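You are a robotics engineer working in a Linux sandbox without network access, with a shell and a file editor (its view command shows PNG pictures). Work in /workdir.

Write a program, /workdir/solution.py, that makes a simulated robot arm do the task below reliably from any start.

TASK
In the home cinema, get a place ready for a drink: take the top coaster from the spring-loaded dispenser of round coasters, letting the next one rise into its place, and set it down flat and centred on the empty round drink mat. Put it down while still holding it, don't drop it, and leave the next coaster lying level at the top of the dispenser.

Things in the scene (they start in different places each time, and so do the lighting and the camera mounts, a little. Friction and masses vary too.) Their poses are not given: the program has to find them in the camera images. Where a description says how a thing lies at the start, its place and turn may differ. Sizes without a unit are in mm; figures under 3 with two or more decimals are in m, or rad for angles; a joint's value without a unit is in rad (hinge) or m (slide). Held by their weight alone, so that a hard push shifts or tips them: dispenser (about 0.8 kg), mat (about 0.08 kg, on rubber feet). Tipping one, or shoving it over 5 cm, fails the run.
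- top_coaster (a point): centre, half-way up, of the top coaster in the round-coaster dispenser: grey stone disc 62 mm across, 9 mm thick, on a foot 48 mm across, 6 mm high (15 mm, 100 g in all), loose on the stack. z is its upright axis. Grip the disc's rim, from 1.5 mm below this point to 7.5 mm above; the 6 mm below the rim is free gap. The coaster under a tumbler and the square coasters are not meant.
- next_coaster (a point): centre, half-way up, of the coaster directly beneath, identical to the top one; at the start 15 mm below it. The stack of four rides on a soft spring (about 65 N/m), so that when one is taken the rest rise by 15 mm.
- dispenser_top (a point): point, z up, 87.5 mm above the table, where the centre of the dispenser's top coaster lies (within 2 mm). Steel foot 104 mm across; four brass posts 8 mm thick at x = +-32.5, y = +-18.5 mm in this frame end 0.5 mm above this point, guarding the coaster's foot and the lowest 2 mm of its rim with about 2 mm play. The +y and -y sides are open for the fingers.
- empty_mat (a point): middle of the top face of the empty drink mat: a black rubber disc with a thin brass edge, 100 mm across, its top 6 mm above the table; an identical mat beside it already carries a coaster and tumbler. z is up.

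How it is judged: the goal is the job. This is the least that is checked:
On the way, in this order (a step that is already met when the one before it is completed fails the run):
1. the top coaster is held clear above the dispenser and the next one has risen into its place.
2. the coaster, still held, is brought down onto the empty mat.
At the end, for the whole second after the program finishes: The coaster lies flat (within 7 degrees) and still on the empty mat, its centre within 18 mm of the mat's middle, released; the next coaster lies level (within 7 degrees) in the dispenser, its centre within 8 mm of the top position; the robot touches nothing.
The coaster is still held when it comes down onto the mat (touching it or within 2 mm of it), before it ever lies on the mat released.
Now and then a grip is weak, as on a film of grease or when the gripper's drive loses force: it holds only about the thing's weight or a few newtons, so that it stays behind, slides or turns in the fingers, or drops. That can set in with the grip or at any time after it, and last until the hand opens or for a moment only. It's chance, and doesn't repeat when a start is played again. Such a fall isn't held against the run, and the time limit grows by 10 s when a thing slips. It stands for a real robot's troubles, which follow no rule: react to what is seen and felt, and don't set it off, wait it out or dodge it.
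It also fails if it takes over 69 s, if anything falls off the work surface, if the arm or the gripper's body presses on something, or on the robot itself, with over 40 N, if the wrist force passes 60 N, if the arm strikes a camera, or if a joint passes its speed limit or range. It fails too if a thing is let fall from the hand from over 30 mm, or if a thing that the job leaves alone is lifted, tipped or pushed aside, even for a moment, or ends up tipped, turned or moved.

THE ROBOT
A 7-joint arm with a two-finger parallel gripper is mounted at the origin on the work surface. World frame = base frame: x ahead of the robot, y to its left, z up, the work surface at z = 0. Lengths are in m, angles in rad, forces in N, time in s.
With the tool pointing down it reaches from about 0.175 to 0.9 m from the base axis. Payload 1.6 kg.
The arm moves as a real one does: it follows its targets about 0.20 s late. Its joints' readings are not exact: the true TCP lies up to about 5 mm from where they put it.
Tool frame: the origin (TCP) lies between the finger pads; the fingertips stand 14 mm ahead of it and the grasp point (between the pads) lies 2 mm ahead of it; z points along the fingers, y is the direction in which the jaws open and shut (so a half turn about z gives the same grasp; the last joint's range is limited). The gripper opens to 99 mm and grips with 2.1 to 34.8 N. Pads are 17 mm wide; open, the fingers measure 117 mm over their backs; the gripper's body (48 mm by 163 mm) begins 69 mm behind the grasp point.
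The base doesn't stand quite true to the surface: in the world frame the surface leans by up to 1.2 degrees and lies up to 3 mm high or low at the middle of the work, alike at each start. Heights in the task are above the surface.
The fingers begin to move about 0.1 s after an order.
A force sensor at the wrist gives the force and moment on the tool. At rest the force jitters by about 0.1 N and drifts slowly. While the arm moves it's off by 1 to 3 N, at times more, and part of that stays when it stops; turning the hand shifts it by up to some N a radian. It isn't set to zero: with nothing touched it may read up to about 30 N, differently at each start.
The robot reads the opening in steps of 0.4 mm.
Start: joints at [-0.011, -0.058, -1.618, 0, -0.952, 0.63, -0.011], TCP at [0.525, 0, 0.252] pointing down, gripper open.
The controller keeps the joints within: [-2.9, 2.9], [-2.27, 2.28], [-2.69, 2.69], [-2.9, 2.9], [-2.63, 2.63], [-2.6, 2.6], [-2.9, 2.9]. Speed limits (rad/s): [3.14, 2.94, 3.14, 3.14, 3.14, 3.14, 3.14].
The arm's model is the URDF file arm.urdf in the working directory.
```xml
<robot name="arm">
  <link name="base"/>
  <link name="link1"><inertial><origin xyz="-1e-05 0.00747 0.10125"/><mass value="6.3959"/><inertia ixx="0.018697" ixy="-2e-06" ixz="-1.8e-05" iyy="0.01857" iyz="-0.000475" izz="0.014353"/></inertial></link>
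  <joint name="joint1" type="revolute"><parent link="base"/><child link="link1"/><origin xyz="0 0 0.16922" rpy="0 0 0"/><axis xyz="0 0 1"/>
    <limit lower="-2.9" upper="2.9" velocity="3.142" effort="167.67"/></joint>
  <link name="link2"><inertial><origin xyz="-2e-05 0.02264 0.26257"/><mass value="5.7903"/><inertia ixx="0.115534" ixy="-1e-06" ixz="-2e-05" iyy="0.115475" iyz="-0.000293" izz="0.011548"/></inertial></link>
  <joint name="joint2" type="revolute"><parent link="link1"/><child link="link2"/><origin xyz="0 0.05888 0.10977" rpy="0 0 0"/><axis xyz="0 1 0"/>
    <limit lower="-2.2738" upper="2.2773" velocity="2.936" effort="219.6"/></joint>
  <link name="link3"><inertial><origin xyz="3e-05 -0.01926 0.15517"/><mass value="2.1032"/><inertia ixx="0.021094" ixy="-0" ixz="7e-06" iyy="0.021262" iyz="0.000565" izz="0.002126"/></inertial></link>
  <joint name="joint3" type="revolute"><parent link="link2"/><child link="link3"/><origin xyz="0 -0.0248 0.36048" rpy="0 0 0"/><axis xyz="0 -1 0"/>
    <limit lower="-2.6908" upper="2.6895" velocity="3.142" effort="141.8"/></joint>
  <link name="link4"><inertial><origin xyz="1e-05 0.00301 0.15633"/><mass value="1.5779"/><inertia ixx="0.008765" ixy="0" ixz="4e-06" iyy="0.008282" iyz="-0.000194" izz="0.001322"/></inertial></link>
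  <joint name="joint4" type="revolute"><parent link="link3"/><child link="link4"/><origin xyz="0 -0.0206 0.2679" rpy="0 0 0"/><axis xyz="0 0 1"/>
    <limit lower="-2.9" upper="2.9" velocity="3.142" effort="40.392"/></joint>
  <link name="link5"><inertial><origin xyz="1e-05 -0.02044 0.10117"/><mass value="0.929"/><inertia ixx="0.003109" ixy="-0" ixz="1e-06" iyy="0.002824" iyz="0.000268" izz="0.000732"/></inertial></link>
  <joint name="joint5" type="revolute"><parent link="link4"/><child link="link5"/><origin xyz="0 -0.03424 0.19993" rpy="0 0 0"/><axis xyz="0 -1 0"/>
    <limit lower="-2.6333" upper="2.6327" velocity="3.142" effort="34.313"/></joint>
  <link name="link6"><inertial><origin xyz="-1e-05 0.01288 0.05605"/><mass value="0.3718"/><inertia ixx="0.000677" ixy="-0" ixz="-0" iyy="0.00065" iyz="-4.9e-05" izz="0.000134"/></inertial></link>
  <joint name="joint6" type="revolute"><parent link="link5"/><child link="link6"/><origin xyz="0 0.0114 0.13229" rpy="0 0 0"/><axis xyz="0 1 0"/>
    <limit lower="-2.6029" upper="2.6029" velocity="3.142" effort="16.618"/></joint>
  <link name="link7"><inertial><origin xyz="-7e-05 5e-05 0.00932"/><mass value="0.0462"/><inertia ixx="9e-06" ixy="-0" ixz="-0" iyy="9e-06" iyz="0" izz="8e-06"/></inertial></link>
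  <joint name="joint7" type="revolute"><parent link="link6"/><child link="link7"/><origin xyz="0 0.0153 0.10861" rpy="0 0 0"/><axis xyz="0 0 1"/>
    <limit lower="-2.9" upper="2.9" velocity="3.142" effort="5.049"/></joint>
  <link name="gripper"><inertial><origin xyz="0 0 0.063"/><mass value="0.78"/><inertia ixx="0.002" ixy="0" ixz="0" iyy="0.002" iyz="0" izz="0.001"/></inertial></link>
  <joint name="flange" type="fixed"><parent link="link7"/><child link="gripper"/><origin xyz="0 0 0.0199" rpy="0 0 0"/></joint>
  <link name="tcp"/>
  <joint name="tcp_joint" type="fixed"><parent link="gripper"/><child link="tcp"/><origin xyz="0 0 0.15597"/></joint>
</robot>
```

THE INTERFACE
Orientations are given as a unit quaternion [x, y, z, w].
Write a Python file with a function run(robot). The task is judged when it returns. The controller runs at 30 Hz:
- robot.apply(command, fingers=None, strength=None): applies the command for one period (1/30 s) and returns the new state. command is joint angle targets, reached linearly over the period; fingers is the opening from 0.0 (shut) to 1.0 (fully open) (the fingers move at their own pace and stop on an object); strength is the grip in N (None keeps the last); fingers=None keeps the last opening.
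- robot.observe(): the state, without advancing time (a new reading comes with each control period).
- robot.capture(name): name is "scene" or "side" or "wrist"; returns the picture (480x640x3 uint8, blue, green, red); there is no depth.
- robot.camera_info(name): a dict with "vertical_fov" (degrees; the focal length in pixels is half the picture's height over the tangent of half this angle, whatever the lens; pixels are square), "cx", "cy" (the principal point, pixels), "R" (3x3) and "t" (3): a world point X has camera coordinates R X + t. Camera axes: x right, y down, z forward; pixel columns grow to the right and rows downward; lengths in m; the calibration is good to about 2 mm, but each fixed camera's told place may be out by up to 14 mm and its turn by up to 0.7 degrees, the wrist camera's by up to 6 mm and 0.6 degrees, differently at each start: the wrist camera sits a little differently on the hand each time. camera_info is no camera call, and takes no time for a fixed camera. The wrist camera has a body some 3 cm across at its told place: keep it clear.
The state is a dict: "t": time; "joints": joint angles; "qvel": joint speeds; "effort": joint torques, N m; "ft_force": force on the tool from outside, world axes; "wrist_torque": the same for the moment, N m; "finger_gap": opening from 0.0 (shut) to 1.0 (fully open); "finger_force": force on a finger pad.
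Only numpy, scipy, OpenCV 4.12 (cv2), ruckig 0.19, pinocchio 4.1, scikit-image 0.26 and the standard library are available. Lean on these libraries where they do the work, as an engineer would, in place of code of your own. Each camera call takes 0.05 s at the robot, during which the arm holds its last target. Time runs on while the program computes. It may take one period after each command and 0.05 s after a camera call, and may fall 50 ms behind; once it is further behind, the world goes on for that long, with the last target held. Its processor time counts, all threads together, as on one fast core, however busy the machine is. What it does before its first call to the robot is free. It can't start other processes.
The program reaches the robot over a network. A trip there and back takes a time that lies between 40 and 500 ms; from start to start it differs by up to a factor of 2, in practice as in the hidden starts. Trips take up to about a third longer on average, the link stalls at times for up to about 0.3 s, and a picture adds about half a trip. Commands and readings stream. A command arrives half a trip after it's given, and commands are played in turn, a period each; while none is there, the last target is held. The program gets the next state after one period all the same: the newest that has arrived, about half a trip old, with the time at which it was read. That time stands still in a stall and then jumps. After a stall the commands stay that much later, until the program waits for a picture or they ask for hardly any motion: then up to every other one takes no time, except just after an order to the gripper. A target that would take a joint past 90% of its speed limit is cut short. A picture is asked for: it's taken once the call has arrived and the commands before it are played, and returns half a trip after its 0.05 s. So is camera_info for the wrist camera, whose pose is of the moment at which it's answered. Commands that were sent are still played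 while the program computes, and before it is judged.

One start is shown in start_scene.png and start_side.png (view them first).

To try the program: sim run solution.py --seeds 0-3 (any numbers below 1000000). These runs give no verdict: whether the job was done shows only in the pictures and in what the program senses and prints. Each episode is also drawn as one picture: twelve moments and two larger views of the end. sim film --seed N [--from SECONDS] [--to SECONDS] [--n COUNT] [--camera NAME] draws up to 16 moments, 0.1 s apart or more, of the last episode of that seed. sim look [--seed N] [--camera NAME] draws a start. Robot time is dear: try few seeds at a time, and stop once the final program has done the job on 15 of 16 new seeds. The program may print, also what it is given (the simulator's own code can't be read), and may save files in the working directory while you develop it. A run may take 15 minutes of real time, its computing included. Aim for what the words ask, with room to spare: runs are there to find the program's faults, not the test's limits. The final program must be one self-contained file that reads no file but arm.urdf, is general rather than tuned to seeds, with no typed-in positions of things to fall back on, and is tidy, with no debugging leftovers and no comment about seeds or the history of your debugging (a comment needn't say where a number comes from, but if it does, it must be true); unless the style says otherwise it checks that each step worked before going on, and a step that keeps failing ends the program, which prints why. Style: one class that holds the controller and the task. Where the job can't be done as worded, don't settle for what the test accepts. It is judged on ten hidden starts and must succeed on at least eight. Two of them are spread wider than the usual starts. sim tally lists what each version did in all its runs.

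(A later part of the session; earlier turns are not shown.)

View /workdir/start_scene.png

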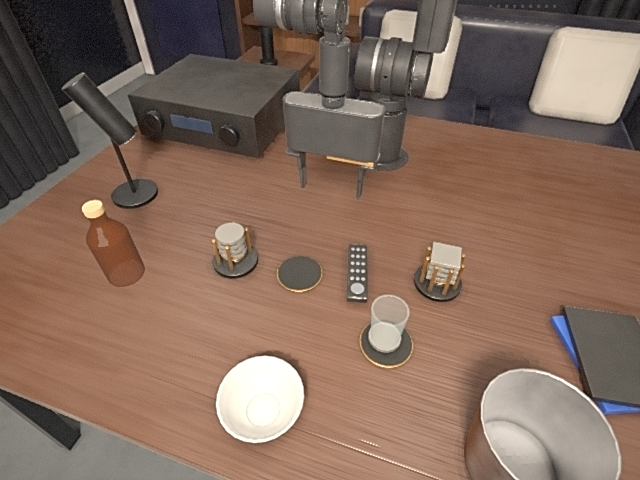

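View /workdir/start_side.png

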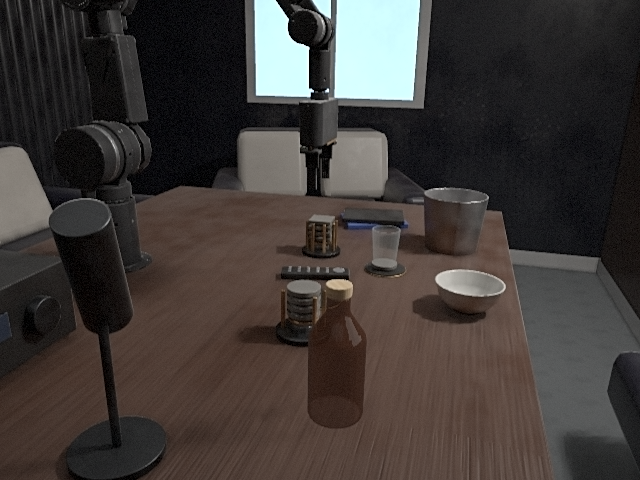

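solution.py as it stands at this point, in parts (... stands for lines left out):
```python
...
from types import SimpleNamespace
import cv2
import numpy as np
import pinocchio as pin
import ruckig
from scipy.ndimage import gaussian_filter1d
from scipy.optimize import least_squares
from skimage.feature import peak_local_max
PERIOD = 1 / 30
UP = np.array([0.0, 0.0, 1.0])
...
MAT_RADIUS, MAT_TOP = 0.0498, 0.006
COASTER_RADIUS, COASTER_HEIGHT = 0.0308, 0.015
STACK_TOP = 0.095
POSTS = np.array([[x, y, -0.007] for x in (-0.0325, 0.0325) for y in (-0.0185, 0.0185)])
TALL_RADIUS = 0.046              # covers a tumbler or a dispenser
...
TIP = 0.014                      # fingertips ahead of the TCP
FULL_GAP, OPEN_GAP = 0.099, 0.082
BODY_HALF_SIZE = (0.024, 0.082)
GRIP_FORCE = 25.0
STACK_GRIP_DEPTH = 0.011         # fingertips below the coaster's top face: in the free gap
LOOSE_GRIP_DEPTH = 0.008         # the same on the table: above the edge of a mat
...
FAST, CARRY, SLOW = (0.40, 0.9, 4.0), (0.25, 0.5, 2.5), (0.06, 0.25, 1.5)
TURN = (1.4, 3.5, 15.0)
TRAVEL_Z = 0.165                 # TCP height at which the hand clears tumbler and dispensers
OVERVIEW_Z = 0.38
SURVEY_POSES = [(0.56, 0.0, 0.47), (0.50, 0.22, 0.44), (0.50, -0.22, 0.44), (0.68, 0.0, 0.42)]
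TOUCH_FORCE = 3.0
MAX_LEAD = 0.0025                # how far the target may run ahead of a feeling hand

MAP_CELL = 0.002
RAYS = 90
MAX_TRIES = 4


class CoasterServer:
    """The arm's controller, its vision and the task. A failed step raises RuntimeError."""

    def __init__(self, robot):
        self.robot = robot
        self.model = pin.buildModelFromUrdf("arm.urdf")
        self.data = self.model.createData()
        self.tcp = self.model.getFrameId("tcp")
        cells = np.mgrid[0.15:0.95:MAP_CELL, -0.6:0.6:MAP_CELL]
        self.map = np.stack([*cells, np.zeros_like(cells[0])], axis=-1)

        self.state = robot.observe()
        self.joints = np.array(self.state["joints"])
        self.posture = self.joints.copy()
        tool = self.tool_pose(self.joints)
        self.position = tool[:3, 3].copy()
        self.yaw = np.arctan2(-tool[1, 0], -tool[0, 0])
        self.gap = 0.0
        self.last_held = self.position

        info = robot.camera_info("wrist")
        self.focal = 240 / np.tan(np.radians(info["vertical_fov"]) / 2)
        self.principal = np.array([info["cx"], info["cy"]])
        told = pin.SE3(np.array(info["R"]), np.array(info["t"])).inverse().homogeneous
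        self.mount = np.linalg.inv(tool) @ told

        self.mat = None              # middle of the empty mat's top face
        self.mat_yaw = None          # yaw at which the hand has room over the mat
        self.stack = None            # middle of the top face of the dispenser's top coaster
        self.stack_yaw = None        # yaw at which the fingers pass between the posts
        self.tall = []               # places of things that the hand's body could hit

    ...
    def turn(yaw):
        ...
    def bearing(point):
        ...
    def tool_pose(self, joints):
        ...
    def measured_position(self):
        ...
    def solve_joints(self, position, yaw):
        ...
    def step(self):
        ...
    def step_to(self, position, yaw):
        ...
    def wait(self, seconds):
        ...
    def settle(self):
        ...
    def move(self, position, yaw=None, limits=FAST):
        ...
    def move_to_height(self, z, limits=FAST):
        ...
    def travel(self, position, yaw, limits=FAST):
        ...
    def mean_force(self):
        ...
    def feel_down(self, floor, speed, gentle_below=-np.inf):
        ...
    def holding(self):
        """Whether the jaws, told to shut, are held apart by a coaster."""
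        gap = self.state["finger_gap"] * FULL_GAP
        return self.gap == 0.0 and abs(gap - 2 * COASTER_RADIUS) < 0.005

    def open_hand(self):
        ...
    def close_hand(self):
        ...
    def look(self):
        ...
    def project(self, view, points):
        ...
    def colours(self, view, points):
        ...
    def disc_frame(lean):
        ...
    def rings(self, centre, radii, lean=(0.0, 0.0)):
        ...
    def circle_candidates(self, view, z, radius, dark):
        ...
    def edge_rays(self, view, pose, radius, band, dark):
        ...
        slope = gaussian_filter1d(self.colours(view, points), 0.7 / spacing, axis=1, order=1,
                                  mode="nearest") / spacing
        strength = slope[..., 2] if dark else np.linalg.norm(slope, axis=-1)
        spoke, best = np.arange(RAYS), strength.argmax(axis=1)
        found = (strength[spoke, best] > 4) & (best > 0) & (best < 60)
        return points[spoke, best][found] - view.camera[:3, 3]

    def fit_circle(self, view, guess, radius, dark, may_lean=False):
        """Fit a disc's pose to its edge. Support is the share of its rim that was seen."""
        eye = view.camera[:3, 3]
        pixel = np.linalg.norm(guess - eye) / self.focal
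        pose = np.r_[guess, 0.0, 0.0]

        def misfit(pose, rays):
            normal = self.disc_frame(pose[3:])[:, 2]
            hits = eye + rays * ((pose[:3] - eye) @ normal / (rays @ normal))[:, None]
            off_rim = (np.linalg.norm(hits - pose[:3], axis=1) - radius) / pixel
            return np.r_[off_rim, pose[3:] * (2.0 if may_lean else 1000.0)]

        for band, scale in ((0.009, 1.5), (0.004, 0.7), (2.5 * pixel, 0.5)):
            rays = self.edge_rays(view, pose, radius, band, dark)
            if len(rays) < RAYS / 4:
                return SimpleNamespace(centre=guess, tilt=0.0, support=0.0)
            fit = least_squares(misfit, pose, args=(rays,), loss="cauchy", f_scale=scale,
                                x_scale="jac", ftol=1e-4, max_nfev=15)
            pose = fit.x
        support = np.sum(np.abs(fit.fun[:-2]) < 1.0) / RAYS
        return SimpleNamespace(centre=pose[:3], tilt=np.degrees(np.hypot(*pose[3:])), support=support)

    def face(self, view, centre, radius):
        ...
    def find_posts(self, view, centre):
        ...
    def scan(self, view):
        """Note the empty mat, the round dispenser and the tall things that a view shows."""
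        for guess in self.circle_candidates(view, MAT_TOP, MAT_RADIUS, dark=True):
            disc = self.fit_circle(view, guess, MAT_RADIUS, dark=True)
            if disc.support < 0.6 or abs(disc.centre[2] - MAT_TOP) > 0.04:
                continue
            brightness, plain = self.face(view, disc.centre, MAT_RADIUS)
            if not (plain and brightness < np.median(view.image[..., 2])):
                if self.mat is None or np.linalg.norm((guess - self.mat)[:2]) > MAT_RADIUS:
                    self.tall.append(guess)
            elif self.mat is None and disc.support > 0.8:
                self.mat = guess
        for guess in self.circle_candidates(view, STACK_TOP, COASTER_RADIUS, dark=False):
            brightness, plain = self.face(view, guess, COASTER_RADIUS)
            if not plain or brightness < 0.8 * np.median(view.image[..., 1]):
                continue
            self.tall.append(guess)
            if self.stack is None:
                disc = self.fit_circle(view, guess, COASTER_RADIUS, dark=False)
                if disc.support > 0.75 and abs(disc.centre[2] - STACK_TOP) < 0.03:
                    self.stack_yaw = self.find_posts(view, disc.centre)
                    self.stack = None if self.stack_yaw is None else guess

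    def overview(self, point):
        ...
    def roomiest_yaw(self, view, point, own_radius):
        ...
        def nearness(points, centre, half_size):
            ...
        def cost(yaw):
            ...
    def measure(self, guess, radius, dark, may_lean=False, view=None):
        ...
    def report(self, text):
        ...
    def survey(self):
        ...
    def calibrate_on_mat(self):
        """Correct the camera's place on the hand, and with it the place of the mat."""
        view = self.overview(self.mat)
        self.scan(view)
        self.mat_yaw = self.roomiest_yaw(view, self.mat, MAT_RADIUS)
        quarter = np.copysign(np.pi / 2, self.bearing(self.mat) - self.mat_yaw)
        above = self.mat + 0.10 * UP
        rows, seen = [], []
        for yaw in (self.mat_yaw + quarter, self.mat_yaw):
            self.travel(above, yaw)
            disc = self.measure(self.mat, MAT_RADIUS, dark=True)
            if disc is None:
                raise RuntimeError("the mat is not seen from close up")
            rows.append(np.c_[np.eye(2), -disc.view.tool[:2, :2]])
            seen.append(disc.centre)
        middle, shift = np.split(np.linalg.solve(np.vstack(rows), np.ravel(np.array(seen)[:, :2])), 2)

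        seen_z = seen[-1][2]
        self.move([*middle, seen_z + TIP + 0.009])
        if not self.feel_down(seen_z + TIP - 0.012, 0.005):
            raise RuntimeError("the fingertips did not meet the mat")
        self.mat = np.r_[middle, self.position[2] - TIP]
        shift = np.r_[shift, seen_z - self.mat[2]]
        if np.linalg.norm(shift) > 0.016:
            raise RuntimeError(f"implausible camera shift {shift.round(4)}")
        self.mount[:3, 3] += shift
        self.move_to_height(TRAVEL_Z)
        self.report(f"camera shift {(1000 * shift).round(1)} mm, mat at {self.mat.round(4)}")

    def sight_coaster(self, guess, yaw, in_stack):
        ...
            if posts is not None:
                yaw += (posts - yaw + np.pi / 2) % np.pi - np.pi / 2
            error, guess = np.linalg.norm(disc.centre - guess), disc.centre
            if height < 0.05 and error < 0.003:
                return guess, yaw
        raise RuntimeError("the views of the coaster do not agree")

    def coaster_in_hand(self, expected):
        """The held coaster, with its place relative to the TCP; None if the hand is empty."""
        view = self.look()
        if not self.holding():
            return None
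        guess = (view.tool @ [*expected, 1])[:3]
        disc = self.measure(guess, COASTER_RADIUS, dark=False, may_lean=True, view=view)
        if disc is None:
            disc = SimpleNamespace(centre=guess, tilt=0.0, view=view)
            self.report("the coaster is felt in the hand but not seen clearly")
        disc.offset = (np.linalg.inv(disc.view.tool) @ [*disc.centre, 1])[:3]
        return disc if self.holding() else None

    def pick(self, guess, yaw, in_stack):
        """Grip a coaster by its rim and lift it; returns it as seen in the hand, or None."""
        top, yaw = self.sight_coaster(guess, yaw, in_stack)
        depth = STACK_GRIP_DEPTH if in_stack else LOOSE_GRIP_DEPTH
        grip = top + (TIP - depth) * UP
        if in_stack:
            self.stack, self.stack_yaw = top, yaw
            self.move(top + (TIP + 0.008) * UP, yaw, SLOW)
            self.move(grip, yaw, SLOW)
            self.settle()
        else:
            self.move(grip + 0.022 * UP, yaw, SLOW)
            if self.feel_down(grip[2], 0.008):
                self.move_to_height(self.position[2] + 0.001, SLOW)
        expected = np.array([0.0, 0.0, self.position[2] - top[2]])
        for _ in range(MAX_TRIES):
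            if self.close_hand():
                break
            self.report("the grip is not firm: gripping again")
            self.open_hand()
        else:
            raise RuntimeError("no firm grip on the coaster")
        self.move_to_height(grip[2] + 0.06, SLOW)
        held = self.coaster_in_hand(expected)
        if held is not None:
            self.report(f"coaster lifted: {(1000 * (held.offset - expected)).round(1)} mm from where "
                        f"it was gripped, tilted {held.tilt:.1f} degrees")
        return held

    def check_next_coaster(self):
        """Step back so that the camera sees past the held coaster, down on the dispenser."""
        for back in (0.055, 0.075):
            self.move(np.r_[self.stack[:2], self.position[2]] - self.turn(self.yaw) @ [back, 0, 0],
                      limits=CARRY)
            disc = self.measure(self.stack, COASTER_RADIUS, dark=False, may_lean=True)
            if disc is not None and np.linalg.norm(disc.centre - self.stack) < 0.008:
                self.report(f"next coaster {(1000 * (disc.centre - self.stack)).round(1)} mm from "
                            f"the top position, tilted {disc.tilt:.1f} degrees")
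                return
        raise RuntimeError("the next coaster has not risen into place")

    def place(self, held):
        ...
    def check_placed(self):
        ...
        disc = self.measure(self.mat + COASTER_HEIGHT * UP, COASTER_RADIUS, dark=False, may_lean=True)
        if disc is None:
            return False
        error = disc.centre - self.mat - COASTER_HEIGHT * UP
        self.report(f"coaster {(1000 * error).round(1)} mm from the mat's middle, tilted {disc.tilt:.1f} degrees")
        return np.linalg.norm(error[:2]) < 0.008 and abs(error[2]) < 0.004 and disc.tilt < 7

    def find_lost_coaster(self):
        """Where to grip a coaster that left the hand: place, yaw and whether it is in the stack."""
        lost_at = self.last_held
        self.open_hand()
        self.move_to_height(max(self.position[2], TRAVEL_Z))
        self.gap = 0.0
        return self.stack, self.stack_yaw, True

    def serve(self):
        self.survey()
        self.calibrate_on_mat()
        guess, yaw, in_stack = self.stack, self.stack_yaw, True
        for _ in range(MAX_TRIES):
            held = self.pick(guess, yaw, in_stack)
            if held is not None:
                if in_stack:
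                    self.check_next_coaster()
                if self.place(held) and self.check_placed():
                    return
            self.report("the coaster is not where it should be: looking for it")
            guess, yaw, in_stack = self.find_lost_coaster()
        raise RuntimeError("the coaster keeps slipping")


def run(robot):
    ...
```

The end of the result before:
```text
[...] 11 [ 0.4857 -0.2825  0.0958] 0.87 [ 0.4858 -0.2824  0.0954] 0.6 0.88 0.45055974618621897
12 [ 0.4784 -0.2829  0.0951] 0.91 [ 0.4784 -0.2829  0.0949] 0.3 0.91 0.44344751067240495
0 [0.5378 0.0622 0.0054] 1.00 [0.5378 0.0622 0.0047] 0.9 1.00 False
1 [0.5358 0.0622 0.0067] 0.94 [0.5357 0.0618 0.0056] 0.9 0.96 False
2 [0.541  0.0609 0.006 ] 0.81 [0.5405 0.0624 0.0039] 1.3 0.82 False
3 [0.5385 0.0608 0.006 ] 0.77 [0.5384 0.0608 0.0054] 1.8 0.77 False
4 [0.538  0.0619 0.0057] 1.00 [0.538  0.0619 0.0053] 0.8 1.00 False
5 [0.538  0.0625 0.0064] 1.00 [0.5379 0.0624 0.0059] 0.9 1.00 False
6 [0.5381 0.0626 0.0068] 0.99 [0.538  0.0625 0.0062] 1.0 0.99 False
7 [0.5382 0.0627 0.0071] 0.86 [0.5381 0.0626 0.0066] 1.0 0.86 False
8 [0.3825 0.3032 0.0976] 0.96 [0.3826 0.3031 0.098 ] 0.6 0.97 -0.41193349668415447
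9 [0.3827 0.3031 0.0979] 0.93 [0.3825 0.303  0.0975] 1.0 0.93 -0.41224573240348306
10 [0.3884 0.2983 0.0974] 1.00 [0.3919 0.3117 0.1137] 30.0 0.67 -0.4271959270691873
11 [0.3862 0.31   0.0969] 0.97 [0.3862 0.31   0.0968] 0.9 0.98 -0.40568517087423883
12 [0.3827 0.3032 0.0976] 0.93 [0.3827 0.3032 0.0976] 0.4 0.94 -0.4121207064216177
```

```bash
cd /workdir; python3 - <<'E'
import re
s=open('solution.py').read()
def rep(a,b):
    global s
    assert s.count(a)==1,a
    s=s.replace(a,b)
def repdef(name,nxt,new):
    global s
    i=s.index(f'    def {name}('); j=s.index(f'    def {nxt}(')
    s=s[:i]+new+'\n'+s[j:]
rep('''        gap = self.state["finger_gap"] * FULL_GAP
        return self.gap == 0.0 and abs(gap - 2 * COASTER_RADIUS) < 0.005
''','''        return self.gap == 0.0 and self.state["finger_gap"] * FULL_GAP > COASTER_RADIUS
''')
repdef('fit_circle','face','''    def fit_circle(self, view, guess, radius, dark, lean=None):
        """Fit a disc's pose to its edge; it is taken as level unless a first lean is given.

        The result's support is the share of the rim that was found in the picture.
        """
        eye = view.camera[:3, 3]
        pixel = np.linalg.norm(guess - eye) / self.focal
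        lean_weight = 1000.0 if lean is None else 2.0
        pose = np.r_[guess, (0.0, 0.0) if lean is None else lean]

        def misfit(pose, rays):
            normal = self.disc_frame(pose[3:])[:, 2]
            hits = eye + rays * ((pose[:3] - eye) @ normal / (rays @ normal))[:, None]
            off_rim = (np.linalg.norm(hits - pose[:3], axis=1) - radius) / pixel
            return np.r_[off_rim, lean_weight * pose[3:]]

        for band, scale in ((0.009 if lean is None else 0.005, 1.5), (0.003, 0.7), (2.5 * pixel, 0.5)):
            rays = self.edge_rays(view, pose, radius, band, dark)
            if len(rays) < RAYS / 4:
                return SimpleNamespace(centre=guess, tilt=0.0, support=0.0, view=view)
            fit = least_squares(misfit, pose, args=(rays,), loss="cauchy", f_scale=scale,
                                x_scale="jac", ftol=1e-4, max_nfev=15)
            pose = fit.x
        return SimpleNamespace(centre=pose[:3], tilt=np.degrees(np.hypot(*pose[3:])), view=view,
                               support=np.sum(np.abs(fit.fun[:-2]) < 1.0) / RAYS)
''')
repdef('measure','report','''    def best_fit(self, view, guess, radius, dark, may_lean):
        """Fit a disc near a guess, trying further starts only while the fit is poor."""
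        def support(fit):
            return fit.support

        disc = self.fit_circle(view, guess, radius, dark)
        if disc.support < 0.7:
            starts = [start for start in self.circle_candidates(view, guess[2], radius, dark)
                      if np.linalg.norm(start - guess) < 0.03]
            disc = max([disc, *(self.fit_circle(view, start, radius, dark) for start in starts)], key=support)
        if may_lean:
            start = disc.centre if disc.support > 0.5 else guess
            disc = self.fit_circle(view, start, radius, dark, lean=(0.0, 0.0))
            for axis in (view.tool[:2, 1], -view.tool[:2, 1], view.tool[:2, 0], -view.tool[:2, 0]):
                if disc.support < 0.7:
                    disc = max(disc, self.fit_circle(view, start, radius, dark, lean=0.35 * axis), key=support)
        return disc

    def measure(self, guess, radius, dark, may_lean=False):
        """Measure a disc close up, with a second picture if need be; None if it is not there."""
        for _ in range(2):
            disc = self.best_fit(self.look(), guess, radius, dark, may_lean)
            if disc.support >= 0.55:
                return disc
        return None

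    def loose_coaster(self, view, near):
        """The coaster lying on the table or the empty mat that is nearest to a point, or None."""
        found = []
        for guess in self.circle_candidates(view, COASTER_HEIGHT, COASTER_RADIUS, dark=False):
            if any(np.linalg.norm((guess - mat)[:2]) < MAT_RADIUS for mat in self.used_mats):
                continue
            disc = self.fit_circle(view, guess, COASTER_RADIUS, dark=False)
            brightness, plain = self.face(view, disc.centre, COASTER_RADIUS)
            if (disc.support > 0.6 and abs(disc.centre[2] - COASTER_HEIGHT) < 0.04 and plain
                    and brightness > np.median(view.image[..., 1])):
                found.append(guess)
        return min(found, key=lambda place: np.linalg.norm((place - near)[:2]), default=None)

    # ------------------------------------------------------------------ task
''')
rep('''        self.tall = []  ''','''        self.used_mats = []          # places of mats that carry something
        self.tall = []  ''')
rep('''                    self.tall.append(guess)
            elif''','''                    self.tall.append(guess)
                    self.used_mats.append(guess)
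            elif''')
rep('''        seen_z = seen[-1][2]
        self.move([*middle, seen_z + TIP + 0.009])
''','''        self.move([*middle, seen[-1][2] + TIP + 0.010])
        disc = self.measure(seen[-1], MAT_RADIUS, dark=True)
        seen_z = seen[-1][2] if disc is None else disc.centre[2]
''')
repdef('coaster_in_hand','pick','''    def coaster_in_hand(self, expected):
        """The held coaster, with its place in the tool frame; None if the hand is empty."""
        view = self.look()
        if not self.holding():
            return None
        guess = (view.tool @ [*expected, 1])[:3]
        disc = self.best_fit(view, guess, COASTER_RADIUS, dark=False, may_lean=True)
        if disc.support < 0.5:
            self.report("the coaster is felt in the hand but not seen clearly")
            disc.centre, disc.tilt = guess, 0.0
        disc.offset = (np.linalg.inv(view.tool) @ [*disc.centre, 1])[:3]
        return disc
''')
repdef('check_next_coaster','place','''    def check_dispenser(self):
        """Look straight down on the dispenser: the next coaster must lie level at its top."""
        for back in (0.05, 0.02):
            self.travel(self.stack + 0.08 * UP - self.turn(self.stack_yaw) @ [back, 0, 0], self.stack_yaw)
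            disc = self.measure(self.stack, COASTER_RADIUS, dark=False, may_lean=True)
            if disc is not None and np.linalg.norm(disc.centre - self.stack) < 0.008 and disc.tilt < 7:
                self.report(f"next coaster {(1000 * (disc.centre - self.stack)).round(1)} mm from "
                            f"the top position, tilted {disc.tilt:.1f} degrees")
                return
        raise RuntimeError("the next coaster does not lie level at the top of the dispenser")
''')
repdef('find_lost_coaster','serve','''    def find_lost_coaster(self):
        """Where to grip a coaster that left the hand: place, yaw and whether it is in the stack."""
        lost_at = self.last_held
        self.move_to_height(max(self.position[2], TRAVEL_Z))
        self.gap = 0.0
        for point in (lost_at, self.mat, *SURVEY_POSES):
            view = self.overview(point)
            place = self.loose_coaster(view, lost_at)
            if place is not None:
                self.scan(view)
                return place, self.roomiest_yaw(view, place, COASTER_RADIUS), False
            if np.linalg.norm((lost_at - self.stack)[:2]) < COASTER_RADIUS:
                return self.stack, self.stack_yaw, True
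        raise RuntimeError("the coaster slipped and is not found again")
''')
rep('''            if held is not None:
                if in_stack:
                    self.check_next_coaster()
                if self.place(held) and self.check_placed():
                    return
''','''            if held is not None and self.place(held) and self.check_placed():
                if self.state["t"] < LAST_LOOK_BEFORE:
                    self.check_dispenser()
                return
''')
rep('MAX_TRIES = 4\n','MAX_TRIES = 4\nLAST_LOOK_BEFORE = 60.0          # s; later than this there is no time to revisit the dispenser\n')
open('solution.py','w').write(s)
E
cat > dev/wrap.py <<'E'

import pickle, os
_look=CoasterServer.look; _step=CoasterServer.step; SH=[]; LOG=[]
def look(self):
    v=_look(self); SH.append(dict(im=v.image.astype(np.uint8),T=v.tool,X=self.mount.copy(),t=self.state['t'],stack=self.stack,mat=self.mat)); return v
def step(self):
    _step(self); LOG.append(dict(self.state,pos=self.position.copy(),act=self.measured_position(),gap=self.gap))
CoasterServer.look=look; CoasterServer.step=step
_run=run
def run(robot):
    try: _run(robot)
    finally:
        n=0
        while True:
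            try: f=open(f'dev/r_{n}.pkl','xb'); break
            except FileExistsError: n+=1
        pickle.dump((SH,LOG),f); f.close(); print('log',n)
E
cat > dev/go.sh <<'E'
cd /workdir; cat solution.py dev/wrap.py $2 > dev/logged.py; sim run dev/logged.py --seeds $1
E
bash dev/go.sh 1-4
```

```text
seed 1: ran (45.63 s, 0.18 s of it while the program computed)
  peaks (forces smoothed over 0.04 s; joint_speed as a share of its limit): {'wrist_N': 16.2, 'joint_speed': 0.45}
  printed:
      2.3 s  mat near [0.594 0.19 ], dispenser near [ 0.476 -0.282]
     16.8 s  camera shift [-3.7 -4.2 -1.3] mm, mat at [0.5976 0.1841 0.0107]
     26.5 s  coaster lifted: [-1.5 -0.7  0.7] mm from where it was gripped, tilted 7.2 degrees
     37.5 s  coaster on the mat, fingertips 4.5 mm above it
     40.4 s  coaster [ 0.1 -0.2  0.9] mm from the mat's middle, tilted 0.6 degrees
     44.0 s  next coaster [-0.1 -0.6 -1.2] mm from the top position, tilted 1.6 degrees
     44.0 s  done
    log 3
seed 2: ran (41.24 s, 0.13 s of it while the program computed)
  peaks (forces smoothed over 0.04 s; joint_speed as a share of its limit): {'wrist_N': 18.65, 'joint_speed': 0.69}
  printed:
      2.2 s  mat near [0.54  0.062], dispenser near [0.386 0.306]
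     15.1 s  camera shift [-5.4  1.6 -3.1] mm, mat at [0.5433 0.064  0.0098]
     24.2 s  coaster lifted: [-0.4  0.4 -0.8] mm from where it was gripped, tilted 0.6 degrees
     33.7 s  coaster on the mat, fingertips 4.5 mm above it
     36.5 s  coaster [-1.2 -1.   1.7] mm from the mat's middle, tilted 0.7 degrees
     39.7 s  next coaster [-0.5 -0.7 -0.2] mm from the top position, tilted 0.8 degrees
     39.7 s  done
    log 2
seed 3: ran (42.46 s, 0.16 s of it while the program computed)
  peaks (forces smoothed over 0.04 s; joint_speed as a share of its limit): {'wrist_N': 12.09, 'joint_speed': 0.45}
  printed:
      2.0 s  mat near [ 0.71  -0.008], dispenser near [ 0.336 -0.27 ]
     16.2 s  camera shift [-0.6 -0.2  1.4] mm, mat at [ 0.7112 -0.0072  0.0092]
     25.0 s  coaster lifted: [-0.1 -0.2  0.2] mm from where it was gripped, tilted 0.6 degrees
     35.0 s  coaster on the mat, fingertips 3.4 mm above it
     37.6 s  coaster [0.1 0.2 0.3] mm from the mat's middle, tilted 0.0 degrees
     40.9 s  next coaster [-0.3 -0.4  0.1] mm from the top position, tilted 0.6 degrees
     40.9 s  done
    log 1
seed 4: ran (39.13 s, 0.24 s of it while the program computed)
  peaks (forces smoothed over 0.04 s; joint_speed as a share of its limit): {'wrist_N': 13.15, 'joint_speed': 0.58}
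  printed:
      2.1 s  mat near [0.696 0.048], dispenser near [0.52  0.194]
     14.4 s  camera shift [-0.3  0.1 -7. ] mm, mat at [0.6957 0.0481 0.0096]
     23.0 s  coaster lifted: [-2.  -0.7 -0.6] mm from where it was gripped, tilted 5.3 degrees
     31.8 s  coaster on the mat, fingertips 4.8 mm above it
     34.5 s  coaster [0.5 0.2 0.9] mm from the mat's middle, tilted 0.7 degrees
     37.6 s  next coaster [-0.4  0.3 -0.8] mm from the top position, tilted 0.3 degrees
     37.6 s  done
    log 0
seed 1 drawn, picture: /workdir/pics/film_11_1.png
seed 2 drawn, picture: /workdir/pics/film_11_2.png
seed 3 drawn, picture: /workdir/pics/film_11_3.png
seed 4 drawn, picture: /workdir/pics/film_11_4.png
4 run
```

View /workdir/pics/film_11_1.png

```bash
cd /workdir; cat > dev/show.py <<'E'
import sys,pickle,cv2,numpy as np
rows=[]
for a in sys.argv[1:]:
    n,ks=a.split(':'); sh=pickle.load(open(f'/workdir/dev/r_{n}.pkl','rb'))[0]
    for k in (range(len(sh)) if ks=='' else map(int,ks.split(','))):
        im=sh[k]['im'].copy(); cv2.putText(im,f"{n}:{k} t={sh[k]['t']:.1f}",(5,20),0,.7,(0,255,255),2); rows.append(im)
while len(rows)%3: rows.append(rows[0]*0)
cv2.imwrite('/tmp/m.png',np.vstack([np.hstack(rows[i:i+3]) for i in range(0,len(rows),3)]))
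E
python3 dev/show.py 3:-4,-3,-2 0:-4,-3,-1 2:-4,-3,-2
python3 - <<'E'
import pickle,numpy as np
np.set_printoptions(precision=4,suppress=True,linewidth=200)
sh,L=pickle.load(open('/workdir/dev/r_3.pkl','rb'))
print([round(s['t'],1) for s in sh])
for l in L[::3]:
    if 21.5<l['t']<27 or 32<l['t']<39: print('%.2f'%l['t'],l['pos'][2].round(4),l['act'],l['ft_force'].round(1),'%.1f %.1f'%(l['finger_gap']*99,l['finger_force']))
E
```

View /tmp/m.png

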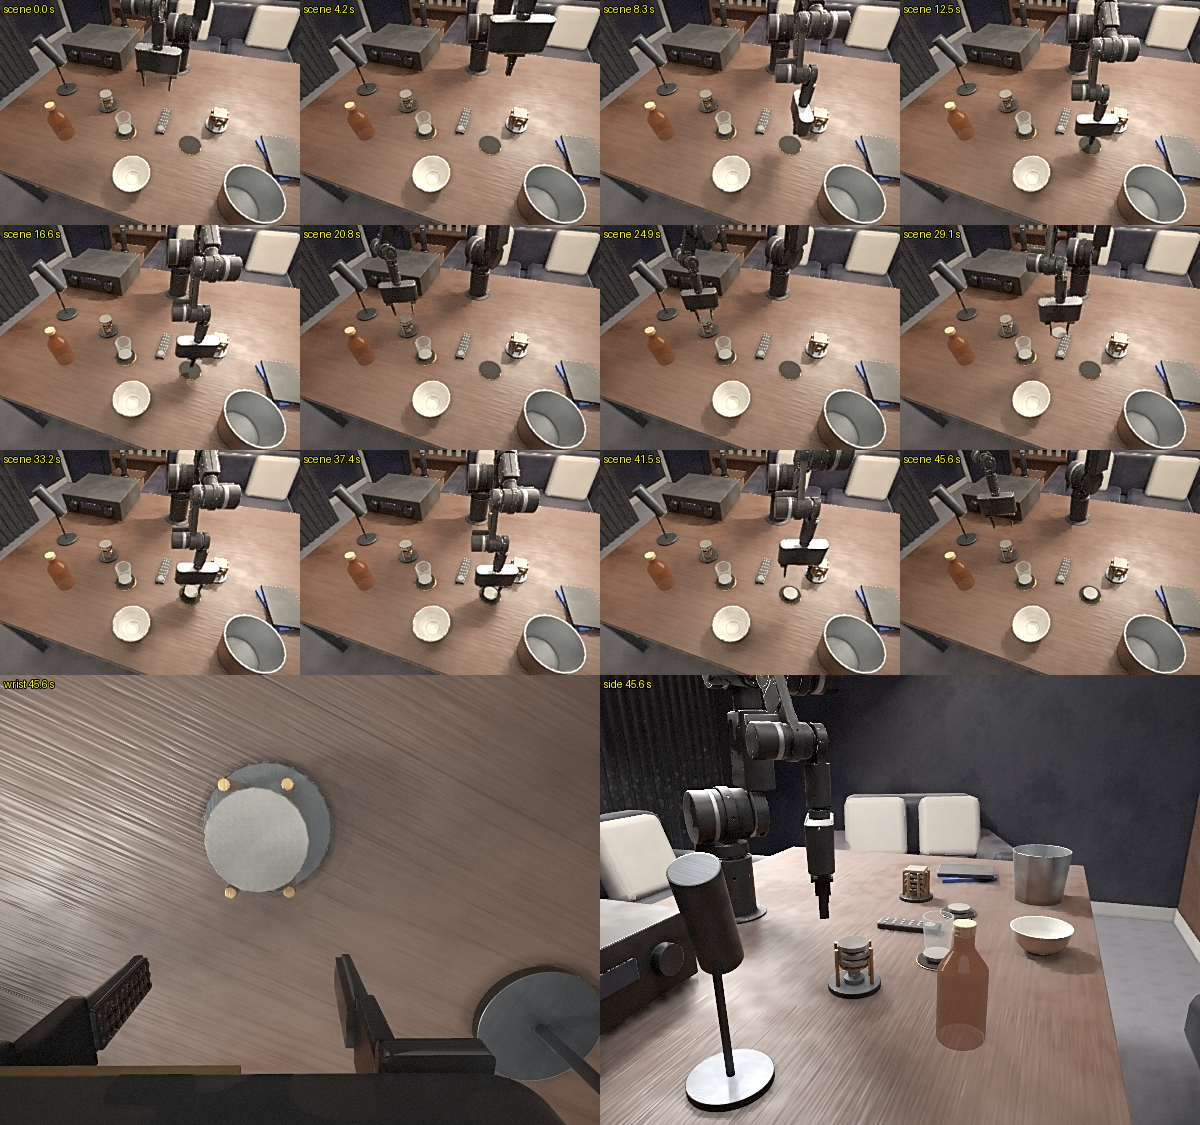

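```text
[2.3, 4.4, 8.0, 10.6, 12.4, 19.8, 21.3, 26.5, 31.6, 40.4, 44.0]
21.56 0.1322 [ 0.4823 -0.2874  0.1355] [ 2.3 -3.6 -2.3] 82.0 0.0
21.63 0.1279 [ 0.4822 -0.2874  0.1355] [ 2.5 -3.7 -2.1] 82.0 0.0
21.76 0.1233 [ 0.4822 -0.2874  0.1354] [ 2.1 -3.4 -2.1] 82.0 0.0
21.85 0.1199 [ 0.4823 -0.2874  0.1354] [ 2.4 -3.8 -2.1] 82.0 0.0
21.96 0.1186 [ 0.4825 -0.2875  0.1344] [ 2.2 -3.6 -2.2] 82.0 0.0
22.06 0.1185 [ 0.4824 -0.2875  0.1316] [ 2.6 -4.1 -2.4] 82.0 0.0
22.13 0.1182 [ 0.4823 -0.2874  0.1287] [ 2.8 -3.2 -2.7] 82.0 0.0
22.26 0.1165 [ 0.4821 -0.2872  0.1235] [ 3.2 -3.1 -2.1] 82.0 0.0
22.36 0.1126 [ 0.4819 -0.2871  0.1203] [ 2.2 -3.9 -2.4] 82.0 0.0
22.45 0.1075 [ 0.482  -0.2871  0.119 ] [ 2.5 -3.7 -2.5] 82.0 0.0
22.52 0.1029 [ 0.4821 -0.2873  0.1187] [ 2.1 -3.9 -2.1] 82.0 0.0
22.61 0.1002 [ 0.4824 -0.2874  0.1186] [ 2.5 -3.6 -1.9] 82.0 0.0
22.71 0.0995 [ 0.4825 -0.2875  0.1176] [ 2.1 -4.1 -2. ] 82.0 0.0
22.85 0.0995 [ 0.4825 -0.2875  0.113 ] [ 2.9 -3.4 -2.2] 82.0 0.0
22.95 0.0995 [ 0.4822 -0.2873  0.1081] [ 2.9 -3.2 -1.2] 82.0 0.0
23.06 0.0995 [ 0.4819 -0.2871  0.1033] [ 2.1 -3.5 -2.7] 82.0 0.0
23.15 0.0995 [ 0.4819 -0.2871  0.1008] [ 2.  -3.8 -2.5] 82.0 0.0
23.26 0.0995 [ 0.4821 -0.2872  0.0998] [ 2.5 -3.5 -2.5] 82.0 0.0
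23.33 0.0995 [ 0.4822 -0.2873  0.0998] [ 2.  -3.5 -2. ] 82.0 0.0
23.43 0.0995 [ 0.4824 -0.2873  0.0997] [ 2.1 -3.5 -2.2] 82.0 0.0
23.56 0.0995 [ 0.4824 -0.2872  0.0997] [ 2.2 -3.5 -2.2] 82.0 0.0
23.64 0.0995 [ 0.4824 -0.2872  0.0996] [ 2.1 -3.6 -2.2] 82.0 0.0
23.73 0.0995 [ 0.4824 -0.2872  0.0996] [ 2.3 -3.5 -2.4] 81.3 0.0
23.86 0.0995 [ 0.4824 -0.2872  0.0996] [ 2.1 -3.5 -2.2] 75.0 0.0
23.94 0.0995 [ 0.4824 -0.2872  0.0996] [ 2.7 -3.5 -2.4] 70.7 0.0
24.06 0.0995 [ 0.4823 -0.2872  0.0996] [ 2.3 -3.5 -2.4] 64.0 0.0
24.14 0.0995 [ 0.4823 -0.2872  0.0996] [ 2.3 -3.3 -2.4] 61.2 25.0
24.23 0.0995 [ 0.4823 -0.2872  0.0995] [ 2.3 -3.6 -2.2] 61.2 25.0
24.35 0.0997 [ 0.4823 -0.2872  0.0995] [ 2.3 -3.7 -1.9] 61.2 25.0
24.46 0.1015 [ 0.4823 -0.2872  0.0995] [ 2.2 -3.6 -2.2] 61.2 25.0
24.56 0.1056 [ 0.4823 -0.2872  0.0995] [ 2.3 -3.5 -2.3] 61.2 25.0
24.62 0.1113 [ 0.4823 -0.2872  0.0995] [ 2.2 -3.3 -2.4] 61.2 25.0
24.76 0.1173 [ 0.4823 -0.2872  0.0995] [ 2.3 -3.6 -2.2] 61.2 25.0
24.84 0.1233 [ 0.4823 -0.2872  0.0995] [ 2.2 -3.6 -2. ] 61.2 25.0
24.95 0.1293 [ 0.4821 -0.287   0.1004] [ 2.5 -3.4 -3.3] 61.2 25.0
25.03 0.1353 [ 0.4818 -0.2868  0.1033] [ 2.6 -3.6 -3.4] 61.2 25.0
25.16 0.1413 [ 0.4822 -0.2871  0.1103] [ 3.1 -3.5 -3.3] 61.2 25.0
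25.25 0.1473 [ 0.4824 -0.2872  0.116 ] [ 2.3 -3.8 -3.1] 61.2 25.0
25.36 0.153 [ 0.4825 -0.2872  0.1226] [ 2.2 -3.3 -3.8] 61.2 25.0
25.44 0.1573 [ 0.4824 -0.2872  0.1275] [ 1.8 -4.2 -3.2] 61.2 25.0
25.56 0.1592 [ 0.4824 -0.2872  0.1344] [ 2.5 -3.8 -4. ] 61.2 25.0
25.65 0.1595 [ 0.4824 -0.2872  0.1398] [ 2.  -3.6 -3.6] 61.2 25.0
25.73 0.1595 [ 0.4824 -0.2872  0.1443] [ 2.6 -4.5 -4. ] 61.2 25.0
25.84 0.1595 [ 0.4824 -0.2872  0.151 ] [ 2.8 -3.3 -2.8] 61.2 25.0
25.94 0.1595 [ 0.4826 -0.2873  0.1556] [ 2.4 -3.7 -2.8] 61.2 25.0
26.52 0.1595 [ 0.4823 -0.2871  0.1593] [ 2.1 -3.6 -3.5] 61.2 25.0
26.66 0.1599 [ 0.4823 -0.2871  0.1594] [ 2.5 -3.8 -3.5] 61.2 25.0
26.74 0.1621 [ 0.4823 -0.2871  0.1595] [ 2.4 -3.8 -3.6] 61.2 25.0
26.80 0.1644 [ 0.4823 -0.2871  0.1595] [ 2.1 -3.9 -3.3] 61.2 25.0
26.95 0.165 [ 0.4823 -0.2872  0.1595] [ 2.4 -3.6 -3.4] 61.2 25.0
32.06 0.052 [0.5976 0.1841 0.0697] [ 1.8 -4.4 -3.3] 61.2 25.0
32.17 0.0465 [0.5977 0.1841 0.0692] [ 1.9 -4.3 -2.9] 61.2 25.0
32.26 0.043 [0.5979 0.1842 0.0674] [ 1.  -4.1 -3. ] 61.2 25.0
32.36 0.0418 [0.5978 0.1842 0.0635] [ 1.3 -3.8 -2.4] 61.2 25.0
32.47 0.0417 [0.5975 0.1841 0.0575] [ 1.7 -4.1 -3.3] 61.2 25.0
32.55 0.0417 [0.5973 0.184  0.0525] [ 1.7 -4.  -3.4] 61.2 25.0
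32.67 0.0417 [0.5971 0.184  0.0465] [ 2.  -4.3 -3.7] 61.2 25.0
32.76 0.0417 [0.5971 0.184  0.0435] [ 1.3 -4.  -2.8] 61.2 25.0
32.85 0.0417 [0.5973 0.184  0.0423] [ 1.9 -4.2 -3.1] 61.2 25.0
32.97 0.0417 [0.5976 0.1841 0.0422] [ 1.7 -4.2 -2.9] 61.2 25.0
33.06 0.0417 [0.5977 0.1841 0.0422] [ 2.  -4.3 -3.1] 61.2 25.0
33.17 0.041 [0.5977 0.1841 0.0421] [ 1.8 -4.2 -3. ] 61.2 25.0
33.23 0.0403 [0.5977 0.1841 0.0421] [ 1.7 -4.3 -2.9] 61.2 25.0
33.37 0.0396 [0.5976 0.1841 0.0419] [ 1.8 -4.2 -3.2] 61.2 25.0
33.45 0.0394 [0.5976 0.1841 0.0418] [ 2.2 -4.2 -3.1] 61.2 25.0
33.56 0.0392 [0.5976 0.1841 0.0416] [ 1.6 -3.8 -3.3] 61.2 25.0
33.66 0.0388 [0.5976 0.184  0.0411] [ 2.  -3.8 -3. ] 61.2 25.0
33.77 0.0382 [0.5976 0.1839 0.0404] [ 2.2 -4.1 -3.4] 61.2 25.0
33.87 0.0375 [0.5976 0.1839 0.0397] [ 1.9 -4.  -3.3] 61.2 25.0
33.96 0.0369 [0.5975 0.1839 0.0394] [ 1.9 -4.3 -3.3] 61.2 25.0
34.04 0.0367 [0.5976 0.1839 0.0392] [ 1.7 -4.4 -3.4] 61.2 25.0
34.17 0.0364 [0.5977 0.1839 0.0388] [ 2.  -4.4 -3.4] 61.2 25.0
34.27 0.0359 [0.5976 0.1839 0.0382] [ 1.6 -4.1 -3.2] 61.2 25.0
34.36 0.0353 [0.5976 0.1839 0.0376] [ 1.7 -4.5 -3.1] 61.2 25.0
34.45 0.0347 [0.5976 0.1839 0.0371] [ 2.  -4.  -3.2] 61.2 25.0
34.56 0.0343 [0.5976 0.1839 0.0368] [ 2.  -4.4 -3. ] 61.2 25.0
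34.67 0.034 [0.5976 0.1839 0.0364] [ 1.6 -4.3 -3.1] 61.2 25.0
34.76 0.0336 [0.5977 0.1839 0.0359] [ 1.6 -4.8 -3.2] 61.2 25.0
34.87 0.033 [0.5976 0.1839 0.0353] [ 2.  -4.4 -3.7] 61.2 25.0
34.96 0.0324 [0.5976 0.1839 0.0348] [ 1.9 -4.6 -3. ] 61.2 25.0
35.06 0.032 [0.5976 0.1839 0.0344] [ 2.1 -4.3 -3.4] 61.2 25.0
35.12 0.0317 [0.5976 0.1839 0.0342] [ 2.1 -4.2 -3.1] 61.2 25.0
35.25 0.0314 [0.5976 0.1839 0.0338] [ 1.7 -4.4 -3.1] 61.2 25.0
35.32 0.0311 [0.5977 0.1839 0.0334] [ 2.2 -4.3 -3.4] 61.2 25.0
35.47 0.0307 [0.5976 0.1839 0.0324] [ 1.7 -4.1 -2.9] 61.2 25.0
35.56 0.0305 [0.5976 0.1839 0.032 ] [ 2.1 -4.4 -3. ] 61.2 25.0
35.65 0.0302 [0.5976 0.1839 0.0317] [ 1.8 -4.5 -3.2] 61.2 25.0
35.77 0.0299 [0.5976 0.1839 0.0314] [ 2.  -4.2 -3. ] 61.2 25.0
35.86 0.0296 [0.5976 0.1839 0.0311] [ 1.7 -4.1 -3.1] 61.2 25.0
35.97 0.0293 [0.5976 0.1839 0.0308] [ 1.7 -4.3 -3. ] 61.2 25.0
36.05 0.0291 [0.5976 0.1839 0.0305] [ 1.8 -4.2 -3.2] 61.2 25.0
36.12 0.0288 [0.5976 0.1839 0.0303] [ 1.5 -4.2 -3.1] 61.2 25.0
36.27 0.0285 [0.5976 0.1839 0.0299] [ 1.6 -4.1 -3.1] 61.2 25.0
36.37 0.0282 [0.5976 0.1839 0.0296] [ 1.6 -4.6 -3. ] 61.2 25.0
36.47 0.0279 [0.5976 0.1839 0.0293] [ 1.6 -4.4 -2.7] 61.2 25.0
36.56 0.0277 [0.5976 0.1839 0.0293] [ 1.1 -4.2 -0.3] 61.2 25.0
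36.65 0.0275 [0.5976 0.1839 0.0293] [ 0.7 -4.5  1.8] 61.2 25.0
36.74 0.0275 [0.5976 0.1839 0.0293] [ 0.2 -4.9  4.2] 61.2 25.0
36.86 0.0275 [0.5976 0.1839 0.0292] [-0.4 -5.   6.2] 61.2 25.0
36.95 0.0275 [0.5976 0.1839 0.0292] [-0.9 -5.4  7.9] 61.2 25.0
37.07 0.0275 [0.5976 0.1839 0.0292] [-1.3 -5.   9.8] 61.2 25.0
37.14 0.0275 [0.5976 0.1839 0.0292] [-1.4 -5.2 10.1] 61.2 25.0
37.27 0.0283 [0.5976 0.1839 0.0292] [-1.8 -5.1 10.2] 61.2 25.0
37.37 0.0291 [0.5976 0.1839 0.0292] [-1.6 -5.  10.3] 61.2 25.0
37.47 0.0292 [0.5977 0.1839 0.0292] [-1.8 -5.4 10.3] 61.2 25.0
37.57 0.0292 [0.5976 0.1839 0.0292] [-1.5 -5.3 10. ] 61.2 25.0
37.67 0.0292 [0.5976 0.1839 0.0292] [-1.5 -5.3 10.2] 61.2 25.0
37.77 0.0292 [0.5976 0.1839 0.0292] [-1.3 -5.5  7.2] 61.2 25.0
37.86 0.0292 [0.5976 0.1839 0.0293] [-0.6 -4.9  5.1] 61.2 25.0
37.97 0.0292 [0.5979 0.184  0.0291] [ 1.8 -4.1 -2.2] 76.9 0.0
38.05 0.0293 [0.5979 0.184  0.029 ] [ 2.2 -4.1 -2. ] 81.3 0.0
38.16 0.0304 [0.5979 0.184  0.029 ] [ 1.7 -4.2 -2.2] 82.0 0.0
38.27 0.0337 [0.5979 0.184  0.029 ] [ 1.8 -4.3 -2.2] 82.0 0.0
38.33 0.0386 [0.5978 0.184  0.029 ] [ 1.8 -4.1 -2. ] 82.0 0.0
38.45 0.0437 [0.5978 0.184  0.029 ] [ 1.9 -4.2 -2. ] 82.0 0.0
38.57 0.0475 [0.5975 0.1839 0.029 ] [ 2.3 -4.4 -2.3] 82.0 0.0
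38.67 0.049 [0.5969 0.1837 0.0298] [ 1.9 -3.9 -2.4] 82.0 0.0
38.75 0.0492 [0.5966 0.1836 0.032 ] [ 2.1 -4.4 -2. ] 82.0 0.0
38.86 0.0499 [0.5972 0.1838 0.0373] [ 1.8 -4.5 -3. ] 82.0 0.0
38.97 0.0545 [0.5978 0.1839 0.043 ] [ 1.4 -4.2 -2. ] 82.0 0.0
```

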